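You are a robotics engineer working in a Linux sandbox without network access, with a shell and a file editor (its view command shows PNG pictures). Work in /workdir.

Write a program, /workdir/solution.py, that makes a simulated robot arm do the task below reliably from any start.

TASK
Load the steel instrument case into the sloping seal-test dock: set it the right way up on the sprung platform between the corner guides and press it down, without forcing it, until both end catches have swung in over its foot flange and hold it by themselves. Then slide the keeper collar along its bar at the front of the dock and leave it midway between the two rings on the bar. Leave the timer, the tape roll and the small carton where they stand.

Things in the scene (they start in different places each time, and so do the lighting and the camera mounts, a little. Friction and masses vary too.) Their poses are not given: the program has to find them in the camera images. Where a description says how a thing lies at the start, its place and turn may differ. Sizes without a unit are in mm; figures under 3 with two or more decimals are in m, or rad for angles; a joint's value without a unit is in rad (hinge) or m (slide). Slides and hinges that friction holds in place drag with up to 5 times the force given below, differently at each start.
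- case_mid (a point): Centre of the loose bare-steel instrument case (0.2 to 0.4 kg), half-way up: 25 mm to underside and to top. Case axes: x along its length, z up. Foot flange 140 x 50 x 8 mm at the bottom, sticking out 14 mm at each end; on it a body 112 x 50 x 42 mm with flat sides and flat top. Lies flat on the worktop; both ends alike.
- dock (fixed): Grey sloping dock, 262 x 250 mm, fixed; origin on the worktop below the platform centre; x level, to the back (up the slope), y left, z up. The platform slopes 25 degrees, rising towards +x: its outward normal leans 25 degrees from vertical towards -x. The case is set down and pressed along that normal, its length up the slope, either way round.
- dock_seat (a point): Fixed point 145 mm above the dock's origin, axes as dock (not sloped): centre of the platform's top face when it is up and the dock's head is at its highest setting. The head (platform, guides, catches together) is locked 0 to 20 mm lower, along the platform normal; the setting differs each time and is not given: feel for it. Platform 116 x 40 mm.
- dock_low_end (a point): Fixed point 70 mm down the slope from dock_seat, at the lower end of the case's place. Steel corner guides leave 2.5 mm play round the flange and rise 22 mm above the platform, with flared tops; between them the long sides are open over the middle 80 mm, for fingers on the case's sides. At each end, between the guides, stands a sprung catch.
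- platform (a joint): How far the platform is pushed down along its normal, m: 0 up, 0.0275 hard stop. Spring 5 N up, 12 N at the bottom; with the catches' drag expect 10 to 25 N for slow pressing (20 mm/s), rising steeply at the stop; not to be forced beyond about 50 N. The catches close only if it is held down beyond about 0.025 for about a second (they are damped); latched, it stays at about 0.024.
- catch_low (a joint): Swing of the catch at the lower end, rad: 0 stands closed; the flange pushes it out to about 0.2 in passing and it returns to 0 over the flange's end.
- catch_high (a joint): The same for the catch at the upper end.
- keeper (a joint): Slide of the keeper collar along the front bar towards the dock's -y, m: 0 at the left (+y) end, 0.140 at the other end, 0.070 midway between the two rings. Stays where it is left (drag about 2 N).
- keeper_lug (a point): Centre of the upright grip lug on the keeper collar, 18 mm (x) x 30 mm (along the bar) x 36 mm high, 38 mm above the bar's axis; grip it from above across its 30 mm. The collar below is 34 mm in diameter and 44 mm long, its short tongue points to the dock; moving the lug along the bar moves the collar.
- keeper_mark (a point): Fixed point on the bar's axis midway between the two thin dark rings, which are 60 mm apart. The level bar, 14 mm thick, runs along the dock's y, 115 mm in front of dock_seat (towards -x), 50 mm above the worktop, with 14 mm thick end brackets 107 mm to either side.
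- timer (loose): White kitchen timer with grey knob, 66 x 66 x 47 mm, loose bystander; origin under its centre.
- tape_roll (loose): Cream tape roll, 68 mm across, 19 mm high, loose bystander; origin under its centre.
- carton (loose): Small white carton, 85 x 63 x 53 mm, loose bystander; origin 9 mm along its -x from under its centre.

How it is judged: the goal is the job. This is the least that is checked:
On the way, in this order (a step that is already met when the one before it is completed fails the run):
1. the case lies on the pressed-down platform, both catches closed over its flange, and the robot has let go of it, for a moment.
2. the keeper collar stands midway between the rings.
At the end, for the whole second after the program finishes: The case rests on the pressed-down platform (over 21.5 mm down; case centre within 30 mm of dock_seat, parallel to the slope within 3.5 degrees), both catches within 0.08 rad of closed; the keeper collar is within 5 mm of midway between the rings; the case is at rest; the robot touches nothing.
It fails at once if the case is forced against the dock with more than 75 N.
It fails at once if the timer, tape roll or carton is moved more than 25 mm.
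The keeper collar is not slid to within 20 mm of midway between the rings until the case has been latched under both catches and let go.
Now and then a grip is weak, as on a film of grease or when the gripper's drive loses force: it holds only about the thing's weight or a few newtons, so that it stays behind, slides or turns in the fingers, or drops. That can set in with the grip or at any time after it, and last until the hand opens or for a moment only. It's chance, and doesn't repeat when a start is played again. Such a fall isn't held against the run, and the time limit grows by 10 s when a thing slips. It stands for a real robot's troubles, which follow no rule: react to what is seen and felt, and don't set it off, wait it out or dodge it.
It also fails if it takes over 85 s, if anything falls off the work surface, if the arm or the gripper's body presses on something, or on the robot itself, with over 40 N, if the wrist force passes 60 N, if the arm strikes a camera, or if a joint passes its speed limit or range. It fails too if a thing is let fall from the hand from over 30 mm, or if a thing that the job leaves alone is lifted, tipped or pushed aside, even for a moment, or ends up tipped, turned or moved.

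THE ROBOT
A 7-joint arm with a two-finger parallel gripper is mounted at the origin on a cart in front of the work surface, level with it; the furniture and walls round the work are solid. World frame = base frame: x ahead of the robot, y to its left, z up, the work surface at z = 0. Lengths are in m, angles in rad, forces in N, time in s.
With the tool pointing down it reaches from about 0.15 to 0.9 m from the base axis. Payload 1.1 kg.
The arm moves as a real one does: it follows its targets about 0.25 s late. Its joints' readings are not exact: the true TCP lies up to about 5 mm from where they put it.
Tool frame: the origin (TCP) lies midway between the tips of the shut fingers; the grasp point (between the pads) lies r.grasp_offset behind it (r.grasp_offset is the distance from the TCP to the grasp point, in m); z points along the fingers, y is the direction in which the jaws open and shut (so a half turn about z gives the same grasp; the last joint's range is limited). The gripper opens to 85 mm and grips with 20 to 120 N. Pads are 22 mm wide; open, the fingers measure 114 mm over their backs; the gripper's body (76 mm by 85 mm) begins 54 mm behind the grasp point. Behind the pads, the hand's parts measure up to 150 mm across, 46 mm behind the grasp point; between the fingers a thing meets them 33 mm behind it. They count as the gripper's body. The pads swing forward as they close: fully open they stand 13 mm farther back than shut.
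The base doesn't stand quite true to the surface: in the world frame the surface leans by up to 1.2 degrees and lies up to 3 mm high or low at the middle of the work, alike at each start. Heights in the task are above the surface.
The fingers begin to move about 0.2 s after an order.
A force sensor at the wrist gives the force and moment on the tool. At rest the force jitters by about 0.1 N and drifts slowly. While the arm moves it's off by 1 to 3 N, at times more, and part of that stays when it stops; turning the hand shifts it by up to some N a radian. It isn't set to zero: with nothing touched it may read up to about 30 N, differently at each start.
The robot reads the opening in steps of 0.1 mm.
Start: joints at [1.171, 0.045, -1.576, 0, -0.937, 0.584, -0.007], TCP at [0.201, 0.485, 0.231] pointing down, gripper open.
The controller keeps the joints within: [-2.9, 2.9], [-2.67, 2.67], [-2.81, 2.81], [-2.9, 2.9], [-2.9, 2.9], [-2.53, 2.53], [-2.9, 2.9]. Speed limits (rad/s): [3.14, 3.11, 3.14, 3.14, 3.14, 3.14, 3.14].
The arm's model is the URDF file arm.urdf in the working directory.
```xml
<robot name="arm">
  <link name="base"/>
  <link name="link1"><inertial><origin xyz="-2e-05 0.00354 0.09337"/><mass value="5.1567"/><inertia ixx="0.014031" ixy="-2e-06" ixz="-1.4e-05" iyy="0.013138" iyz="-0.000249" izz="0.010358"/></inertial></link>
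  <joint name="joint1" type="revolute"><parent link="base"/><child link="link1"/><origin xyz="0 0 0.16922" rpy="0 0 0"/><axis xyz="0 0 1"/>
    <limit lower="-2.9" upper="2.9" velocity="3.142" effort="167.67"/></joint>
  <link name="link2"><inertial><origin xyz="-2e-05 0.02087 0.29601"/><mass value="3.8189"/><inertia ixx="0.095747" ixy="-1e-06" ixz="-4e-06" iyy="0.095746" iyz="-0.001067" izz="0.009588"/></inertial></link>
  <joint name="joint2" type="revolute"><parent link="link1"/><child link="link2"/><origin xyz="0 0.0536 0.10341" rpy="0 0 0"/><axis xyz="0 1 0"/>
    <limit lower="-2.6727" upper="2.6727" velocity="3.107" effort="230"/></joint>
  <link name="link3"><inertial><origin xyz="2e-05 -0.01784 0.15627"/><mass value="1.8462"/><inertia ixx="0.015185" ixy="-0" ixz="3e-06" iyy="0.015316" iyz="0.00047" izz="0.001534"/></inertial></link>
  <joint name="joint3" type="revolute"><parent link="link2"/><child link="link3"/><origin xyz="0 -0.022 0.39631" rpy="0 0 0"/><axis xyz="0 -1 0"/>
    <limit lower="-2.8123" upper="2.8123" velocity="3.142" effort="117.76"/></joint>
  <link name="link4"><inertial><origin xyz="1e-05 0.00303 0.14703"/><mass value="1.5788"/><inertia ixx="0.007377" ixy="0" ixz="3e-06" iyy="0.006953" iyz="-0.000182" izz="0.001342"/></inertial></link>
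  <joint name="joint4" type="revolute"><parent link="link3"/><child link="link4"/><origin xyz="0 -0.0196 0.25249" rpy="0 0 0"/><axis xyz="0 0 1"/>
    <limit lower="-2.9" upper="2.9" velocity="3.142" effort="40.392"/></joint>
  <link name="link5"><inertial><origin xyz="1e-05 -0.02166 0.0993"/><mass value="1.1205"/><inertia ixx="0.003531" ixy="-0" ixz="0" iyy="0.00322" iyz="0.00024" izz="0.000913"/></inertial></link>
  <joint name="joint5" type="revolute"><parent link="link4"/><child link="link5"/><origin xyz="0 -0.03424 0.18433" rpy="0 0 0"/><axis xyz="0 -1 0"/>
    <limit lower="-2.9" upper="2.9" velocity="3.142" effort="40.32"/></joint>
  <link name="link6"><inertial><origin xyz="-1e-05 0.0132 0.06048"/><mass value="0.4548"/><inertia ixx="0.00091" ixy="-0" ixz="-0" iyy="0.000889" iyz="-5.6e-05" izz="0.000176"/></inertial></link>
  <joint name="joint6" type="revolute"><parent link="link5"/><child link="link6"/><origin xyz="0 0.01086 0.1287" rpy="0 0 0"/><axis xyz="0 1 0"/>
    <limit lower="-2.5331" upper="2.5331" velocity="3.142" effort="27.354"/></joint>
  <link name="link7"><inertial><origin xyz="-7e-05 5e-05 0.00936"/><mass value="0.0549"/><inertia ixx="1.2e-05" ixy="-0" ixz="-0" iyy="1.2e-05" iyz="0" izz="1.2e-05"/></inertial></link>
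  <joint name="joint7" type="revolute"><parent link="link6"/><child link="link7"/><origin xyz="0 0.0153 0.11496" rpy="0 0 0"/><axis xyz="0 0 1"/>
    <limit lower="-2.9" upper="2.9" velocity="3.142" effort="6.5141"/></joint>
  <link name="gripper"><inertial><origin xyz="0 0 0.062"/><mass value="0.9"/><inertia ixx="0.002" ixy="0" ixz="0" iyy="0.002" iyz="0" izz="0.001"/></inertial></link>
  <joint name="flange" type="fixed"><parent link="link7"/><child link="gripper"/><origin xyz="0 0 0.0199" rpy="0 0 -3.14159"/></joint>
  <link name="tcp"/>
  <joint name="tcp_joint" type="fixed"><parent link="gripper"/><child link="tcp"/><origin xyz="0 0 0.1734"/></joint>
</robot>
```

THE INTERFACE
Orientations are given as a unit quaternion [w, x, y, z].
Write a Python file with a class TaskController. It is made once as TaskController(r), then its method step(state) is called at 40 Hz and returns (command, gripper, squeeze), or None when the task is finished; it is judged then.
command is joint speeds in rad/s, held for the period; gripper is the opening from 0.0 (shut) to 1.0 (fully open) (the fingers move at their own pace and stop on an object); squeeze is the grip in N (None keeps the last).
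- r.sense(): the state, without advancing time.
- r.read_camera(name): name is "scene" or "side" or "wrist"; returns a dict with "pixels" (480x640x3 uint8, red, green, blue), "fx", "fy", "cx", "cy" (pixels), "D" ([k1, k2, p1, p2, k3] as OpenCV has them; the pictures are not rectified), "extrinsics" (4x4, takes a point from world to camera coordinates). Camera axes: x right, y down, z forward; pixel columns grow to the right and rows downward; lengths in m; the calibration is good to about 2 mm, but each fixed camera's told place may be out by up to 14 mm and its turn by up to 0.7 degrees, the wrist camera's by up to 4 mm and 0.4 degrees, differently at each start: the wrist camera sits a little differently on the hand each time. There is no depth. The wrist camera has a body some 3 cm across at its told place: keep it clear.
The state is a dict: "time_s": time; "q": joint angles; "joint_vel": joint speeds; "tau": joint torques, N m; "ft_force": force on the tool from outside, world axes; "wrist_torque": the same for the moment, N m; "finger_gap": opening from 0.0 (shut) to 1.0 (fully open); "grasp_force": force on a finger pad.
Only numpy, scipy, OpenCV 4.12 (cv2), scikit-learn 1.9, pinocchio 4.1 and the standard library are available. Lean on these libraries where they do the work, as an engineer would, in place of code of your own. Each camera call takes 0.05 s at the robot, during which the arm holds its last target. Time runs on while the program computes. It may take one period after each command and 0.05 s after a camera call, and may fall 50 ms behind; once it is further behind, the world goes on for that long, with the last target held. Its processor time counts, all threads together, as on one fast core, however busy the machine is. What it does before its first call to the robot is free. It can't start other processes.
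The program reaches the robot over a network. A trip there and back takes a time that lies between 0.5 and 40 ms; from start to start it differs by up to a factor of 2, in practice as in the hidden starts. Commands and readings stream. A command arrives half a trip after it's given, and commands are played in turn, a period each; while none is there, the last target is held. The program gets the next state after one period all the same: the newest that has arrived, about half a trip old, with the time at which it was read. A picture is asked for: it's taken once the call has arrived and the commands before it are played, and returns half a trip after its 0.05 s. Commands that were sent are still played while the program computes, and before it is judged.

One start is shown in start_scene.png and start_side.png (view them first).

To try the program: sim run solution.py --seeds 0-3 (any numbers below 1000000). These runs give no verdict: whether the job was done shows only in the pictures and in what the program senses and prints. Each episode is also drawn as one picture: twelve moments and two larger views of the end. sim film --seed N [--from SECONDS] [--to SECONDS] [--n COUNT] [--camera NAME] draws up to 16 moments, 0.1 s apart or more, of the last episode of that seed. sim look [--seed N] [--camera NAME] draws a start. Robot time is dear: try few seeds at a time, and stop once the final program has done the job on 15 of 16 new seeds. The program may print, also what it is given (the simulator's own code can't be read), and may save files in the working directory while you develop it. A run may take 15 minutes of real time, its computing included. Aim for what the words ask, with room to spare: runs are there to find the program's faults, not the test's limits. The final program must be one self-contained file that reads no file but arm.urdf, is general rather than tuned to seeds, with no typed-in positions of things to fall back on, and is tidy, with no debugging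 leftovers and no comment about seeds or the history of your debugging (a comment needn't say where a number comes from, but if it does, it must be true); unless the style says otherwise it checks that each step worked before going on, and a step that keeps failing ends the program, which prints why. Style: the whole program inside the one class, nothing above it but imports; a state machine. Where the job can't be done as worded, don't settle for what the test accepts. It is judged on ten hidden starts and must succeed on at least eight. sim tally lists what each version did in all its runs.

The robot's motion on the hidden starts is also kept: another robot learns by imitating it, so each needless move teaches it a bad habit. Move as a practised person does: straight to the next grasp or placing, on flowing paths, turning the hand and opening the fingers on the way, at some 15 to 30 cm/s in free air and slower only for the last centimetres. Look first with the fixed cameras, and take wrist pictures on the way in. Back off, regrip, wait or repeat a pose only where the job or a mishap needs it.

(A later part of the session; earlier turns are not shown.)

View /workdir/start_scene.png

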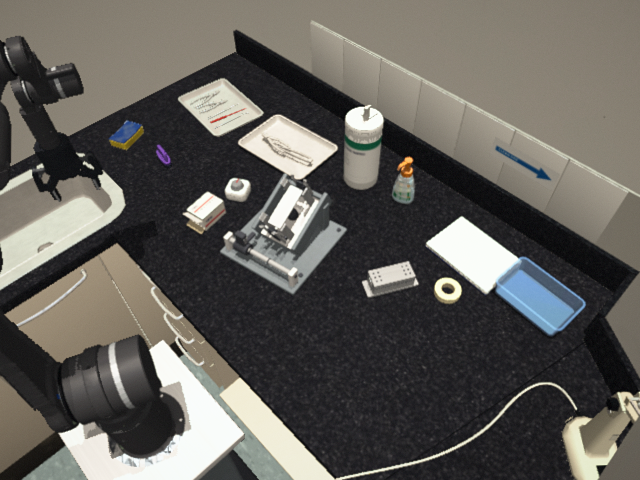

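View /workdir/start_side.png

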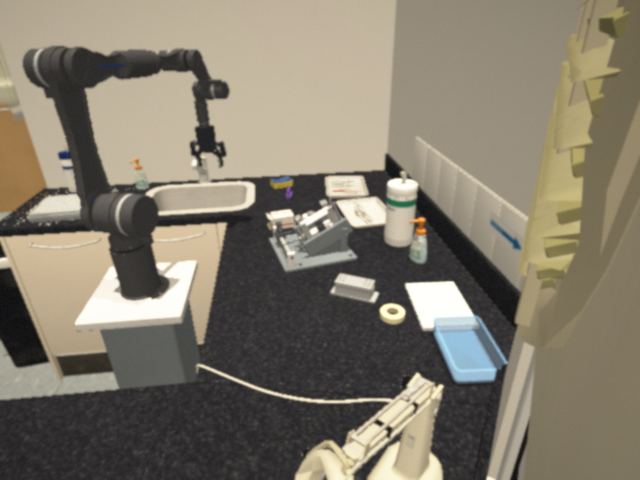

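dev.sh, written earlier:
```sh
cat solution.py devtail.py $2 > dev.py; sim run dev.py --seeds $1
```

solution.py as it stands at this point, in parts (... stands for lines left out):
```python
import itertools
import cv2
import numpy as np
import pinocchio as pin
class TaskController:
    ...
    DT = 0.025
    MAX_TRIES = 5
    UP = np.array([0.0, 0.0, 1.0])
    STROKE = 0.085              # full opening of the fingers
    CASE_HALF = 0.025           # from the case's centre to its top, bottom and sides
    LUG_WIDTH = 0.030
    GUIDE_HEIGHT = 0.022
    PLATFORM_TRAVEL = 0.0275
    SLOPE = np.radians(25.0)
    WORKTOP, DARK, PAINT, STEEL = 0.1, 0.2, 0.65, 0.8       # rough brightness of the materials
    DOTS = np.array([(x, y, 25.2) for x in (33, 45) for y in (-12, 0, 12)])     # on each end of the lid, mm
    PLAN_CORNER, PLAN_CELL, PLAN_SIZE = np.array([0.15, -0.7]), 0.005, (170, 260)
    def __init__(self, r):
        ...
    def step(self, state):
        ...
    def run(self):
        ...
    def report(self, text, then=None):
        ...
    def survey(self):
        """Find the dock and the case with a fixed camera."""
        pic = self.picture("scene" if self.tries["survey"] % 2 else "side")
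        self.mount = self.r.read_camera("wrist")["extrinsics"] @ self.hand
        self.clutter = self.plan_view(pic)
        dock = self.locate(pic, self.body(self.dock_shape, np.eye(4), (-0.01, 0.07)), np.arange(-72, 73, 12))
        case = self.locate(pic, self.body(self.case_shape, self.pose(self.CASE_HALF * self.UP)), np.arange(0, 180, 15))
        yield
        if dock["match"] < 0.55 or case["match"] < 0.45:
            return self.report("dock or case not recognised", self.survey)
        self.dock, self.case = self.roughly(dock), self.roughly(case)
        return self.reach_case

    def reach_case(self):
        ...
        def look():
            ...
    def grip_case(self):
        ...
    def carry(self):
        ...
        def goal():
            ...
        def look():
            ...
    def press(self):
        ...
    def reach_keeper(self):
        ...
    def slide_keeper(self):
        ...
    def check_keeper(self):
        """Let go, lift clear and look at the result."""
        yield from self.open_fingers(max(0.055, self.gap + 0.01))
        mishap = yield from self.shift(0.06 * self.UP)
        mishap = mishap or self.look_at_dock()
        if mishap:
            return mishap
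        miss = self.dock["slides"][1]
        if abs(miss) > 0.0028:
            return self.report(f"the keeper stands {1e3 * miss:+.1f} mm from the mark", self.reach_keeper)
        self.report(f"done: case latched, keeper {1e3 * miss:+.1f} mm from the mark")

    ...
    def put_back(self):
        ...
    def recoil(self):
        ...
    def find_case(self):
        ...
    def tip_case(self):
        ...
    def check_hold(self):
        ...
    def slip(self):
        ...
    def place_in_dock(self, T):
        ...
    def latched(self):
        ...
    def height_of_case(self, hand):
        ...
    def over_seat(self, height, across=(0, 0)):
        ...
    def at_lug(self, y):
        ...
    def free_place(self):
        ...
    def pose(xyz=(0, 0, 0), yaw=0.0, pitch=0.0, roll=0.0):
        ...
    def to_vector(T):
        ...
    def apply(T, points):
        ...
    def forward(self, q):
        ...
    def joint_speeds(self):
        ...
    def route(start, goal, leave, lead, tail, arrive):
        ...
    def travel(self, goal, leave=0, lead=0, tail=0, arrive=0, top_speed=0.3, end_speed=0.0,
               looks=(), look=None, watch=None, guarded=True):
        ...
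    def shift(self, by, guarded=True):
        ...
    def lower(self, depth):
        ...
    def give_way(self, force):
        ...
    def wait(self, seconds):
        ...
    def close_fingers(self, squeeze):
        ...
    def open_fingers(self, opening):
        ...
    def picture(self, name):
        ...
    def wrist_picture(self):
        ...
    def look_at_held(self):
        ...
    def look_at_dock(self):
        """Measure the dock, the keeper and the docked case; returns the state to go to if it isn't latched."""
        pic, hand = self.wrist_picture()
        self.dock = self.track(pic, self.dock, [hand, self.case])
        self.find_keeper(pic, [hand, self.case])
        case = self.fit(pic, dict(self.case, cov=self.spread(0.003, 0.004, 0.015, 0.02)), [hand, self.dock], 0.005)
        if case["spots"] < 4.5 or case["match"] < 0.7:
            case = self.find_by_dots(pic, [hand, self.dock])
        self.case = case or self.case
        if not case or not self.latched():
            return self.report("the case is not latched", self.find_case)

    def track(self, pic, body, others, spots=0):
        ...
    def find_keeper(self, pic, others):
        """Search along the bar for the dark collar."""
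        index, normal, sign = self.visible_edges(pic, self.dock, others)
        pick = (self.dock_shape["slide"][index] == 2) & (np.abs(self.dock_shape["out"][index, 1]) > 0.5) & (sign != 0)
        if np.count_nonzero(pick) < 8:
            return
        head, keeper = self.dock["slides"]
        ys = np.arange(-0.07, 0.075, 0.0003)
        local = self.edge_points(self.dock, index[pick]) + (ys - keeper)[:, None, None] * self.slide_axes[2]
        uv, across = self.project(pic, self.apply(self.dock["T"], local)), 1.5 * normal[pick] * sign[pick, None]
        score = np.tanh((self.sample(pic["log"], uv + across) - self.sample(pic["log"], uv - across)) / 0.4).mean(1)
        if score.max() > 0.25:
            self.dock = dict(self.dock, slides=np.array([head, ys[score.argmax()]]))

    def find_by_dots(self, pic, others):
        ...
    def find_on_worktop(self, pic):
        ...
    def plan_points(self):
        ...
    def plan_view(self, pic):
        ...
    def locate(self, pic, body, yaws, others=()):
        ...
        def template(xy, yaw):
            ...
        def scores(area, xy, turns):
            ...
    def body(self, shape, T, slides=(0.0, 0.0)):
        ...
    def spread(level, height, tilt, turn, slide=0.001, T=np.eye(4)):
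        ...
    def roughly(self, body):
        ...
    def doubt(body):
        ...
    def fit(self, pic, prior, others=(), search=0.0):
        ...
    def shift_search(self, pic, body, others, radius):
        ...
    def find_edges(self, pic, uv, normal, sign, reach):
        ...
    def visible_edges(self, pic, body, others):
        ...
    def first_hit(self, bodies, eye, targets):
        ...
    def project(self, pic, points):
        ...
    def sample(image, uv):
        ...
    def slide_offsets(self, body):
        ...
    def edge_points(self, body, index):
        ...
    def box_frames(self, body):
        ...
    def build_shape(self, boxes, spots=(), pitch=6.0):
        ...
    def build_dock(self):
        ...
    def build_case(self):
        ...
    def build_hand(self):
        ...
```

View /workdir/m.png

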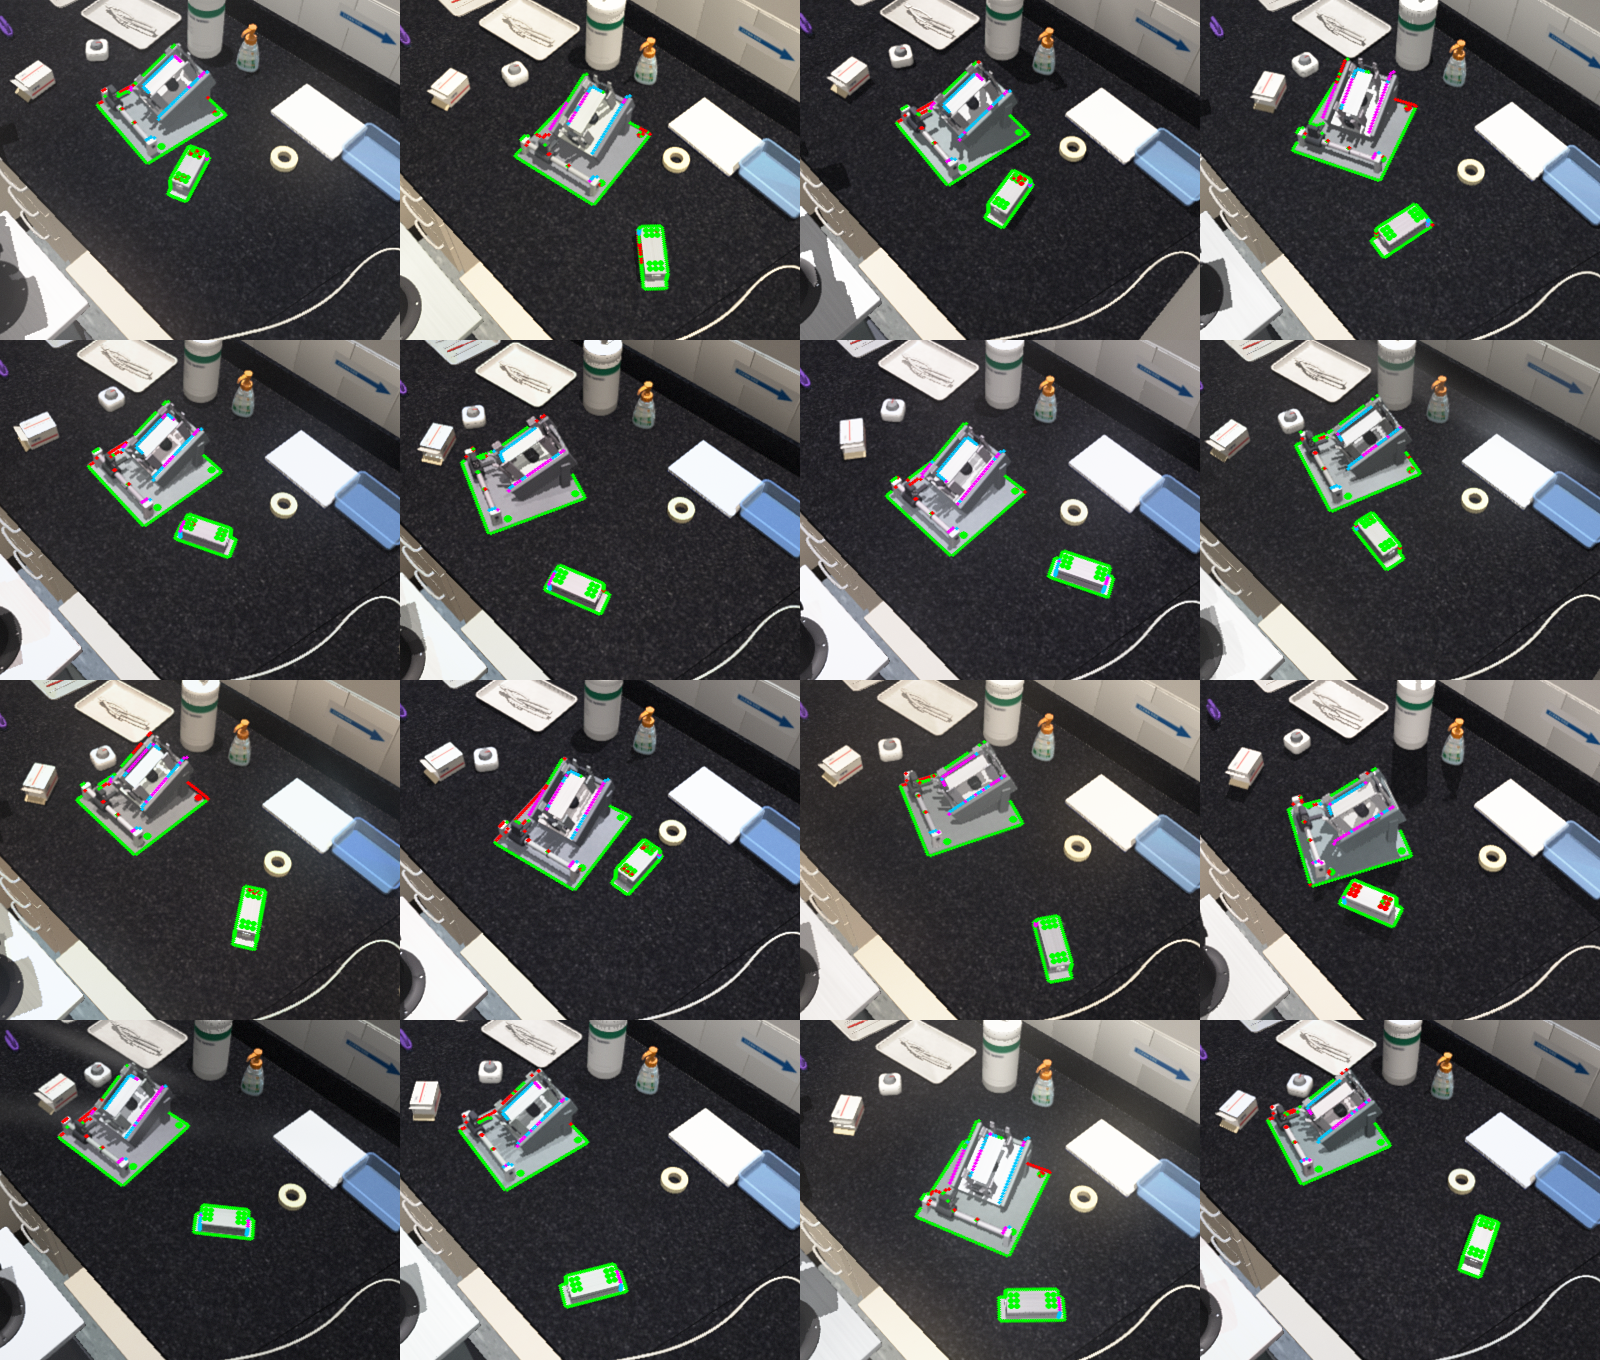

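```bash
cd /workdir; python - <<'E'
s=open('solution.py').read()
a='''        pick = (self.dock_shape["slide"][index] == 2) & (np.abs(self.dock_shape["out"][index, 1]) > 0.5) & (sign != 0)
        if np.count_nonzero(pick) < 8:
            return
        head, keeper = self.dock["slides"]
        ys = np.arange(-0.07, 0.075, 0.0003)
'''
b='''        facing = np.round(self.dock_shape["out"][index, 1]) * (self.dock_shape["slide"][index] == 2) * (sign != 0)
        if min(np.count_nonzero(facing > 0), np.count_nonzero(facing < 0)) < 4:
            return False
        pick, (head, keeper) = facing != 0, self.dock["slides"]
        ys = np.arange(max(keeper - 0.03, -0.072), 0.074, 0.0003)
'''
assert a in s; s=s.replace(a,b)
a='''        if score.max() > 0.25:
            self.dock = dict(self.dock, slides=np.array([head, ys[score.argmax()]]))
'''
b='''        if score.max() < 0.25:
            return False
        self.dock = dict(self.dock, slides=np.array([head, ys[score.argmax()]]))
        return True
'''
assert a in s; s=s.replace(a,b)
s=s.replace('"""Search along the bar for the dark collar."""','"""Search along the bar for the dark collar; tells whether it was seen."""')
s=s.replace('        self.find_keeper(pic, [hand, self.case])','        self.keeper_seen = self.find_keeper(pic, [hand, self.case])')
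s=s.replace('''        self.report(f"done: case latched, keeper {1e3 * miss:+.1f} mm from the mark")''','''        how = "seen" if self.keeper_seen else "felt"
        self.report(f"done: case latched, keeper {how} {1e3 * miss:+.1f} mm from the mark")''')
s=s.replace('if dock["match"] < 0.55 or case["match"] < 0.45:','if min(dock["match"], case["match"]) < 0.45 or min(dock["outline"], case["outline"]) < 0.5:')
open('solution.py','w').write(s)
E
bash dev.sh 1-4; ls d
```

```text
seed 1: stopped at 13.65 s: the force at the wrist passed 60 N (13.65 s)
  peaks (forces smoothed over 0.04 s; joint_speed as a share of its limit): {'wrist_N': 60.02, 'joint_speed': 0.32}
  printed:
     13.6 s  unexpected contact
seed 2: ran (23.19 s)
  peaks (forces smoothed over 0.04 s; joint_speed as a share of its limit): {'wrist_N': 47.47, 'joint_speed': 0.34}
  printed:
      8.9 s  the case jams on the way in
     12.1 s  the case jams on the way in
     15.2 s  the case jams on the way in
     18.3 s  the case jams on the way in
     21.4 s  the case jams on the way in
     21.9 s  giving up: carry has been tried 5 times
    log 2
seed 3: ran (22.68 s, 0.06 s of it while the program computed)
  peaks (forces smoothed over 0.04 s; joint_speed as a share of its limit): {'wrist_N': 25.66, 'joint_speed': 0.24}
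  printed:
      5.5 s  the case is slipping in the fingers
     21.3 s  done: case latched, keeper seen -1.2 mm from the mark
    log 1
seed 4: stopped at 13.42 s: the force at the wrist passed 60 N (13.42 s)
  peaks (forces smoothed over 0.04 s; joint_speed as a share of its limit): {'wrist_N': 61.67, 'joint_speed': 0.22}
  printed:
     13.4 s  unexpected contact
seed 1 drawn, picture: /workdir/pics/film_7_1.png
seed 2 drawn, picture: /workdir/pics/film_7_2.png
seed 3 drawn, picture: /workdir/pics/film_7_3.png
seed 4 drawn, picture: /workdir/pics/film_7_4.png
4 run
p_0.pkl
r_0.pkl
r_1.pkl
r_2.pkl
survey0.pkl
```

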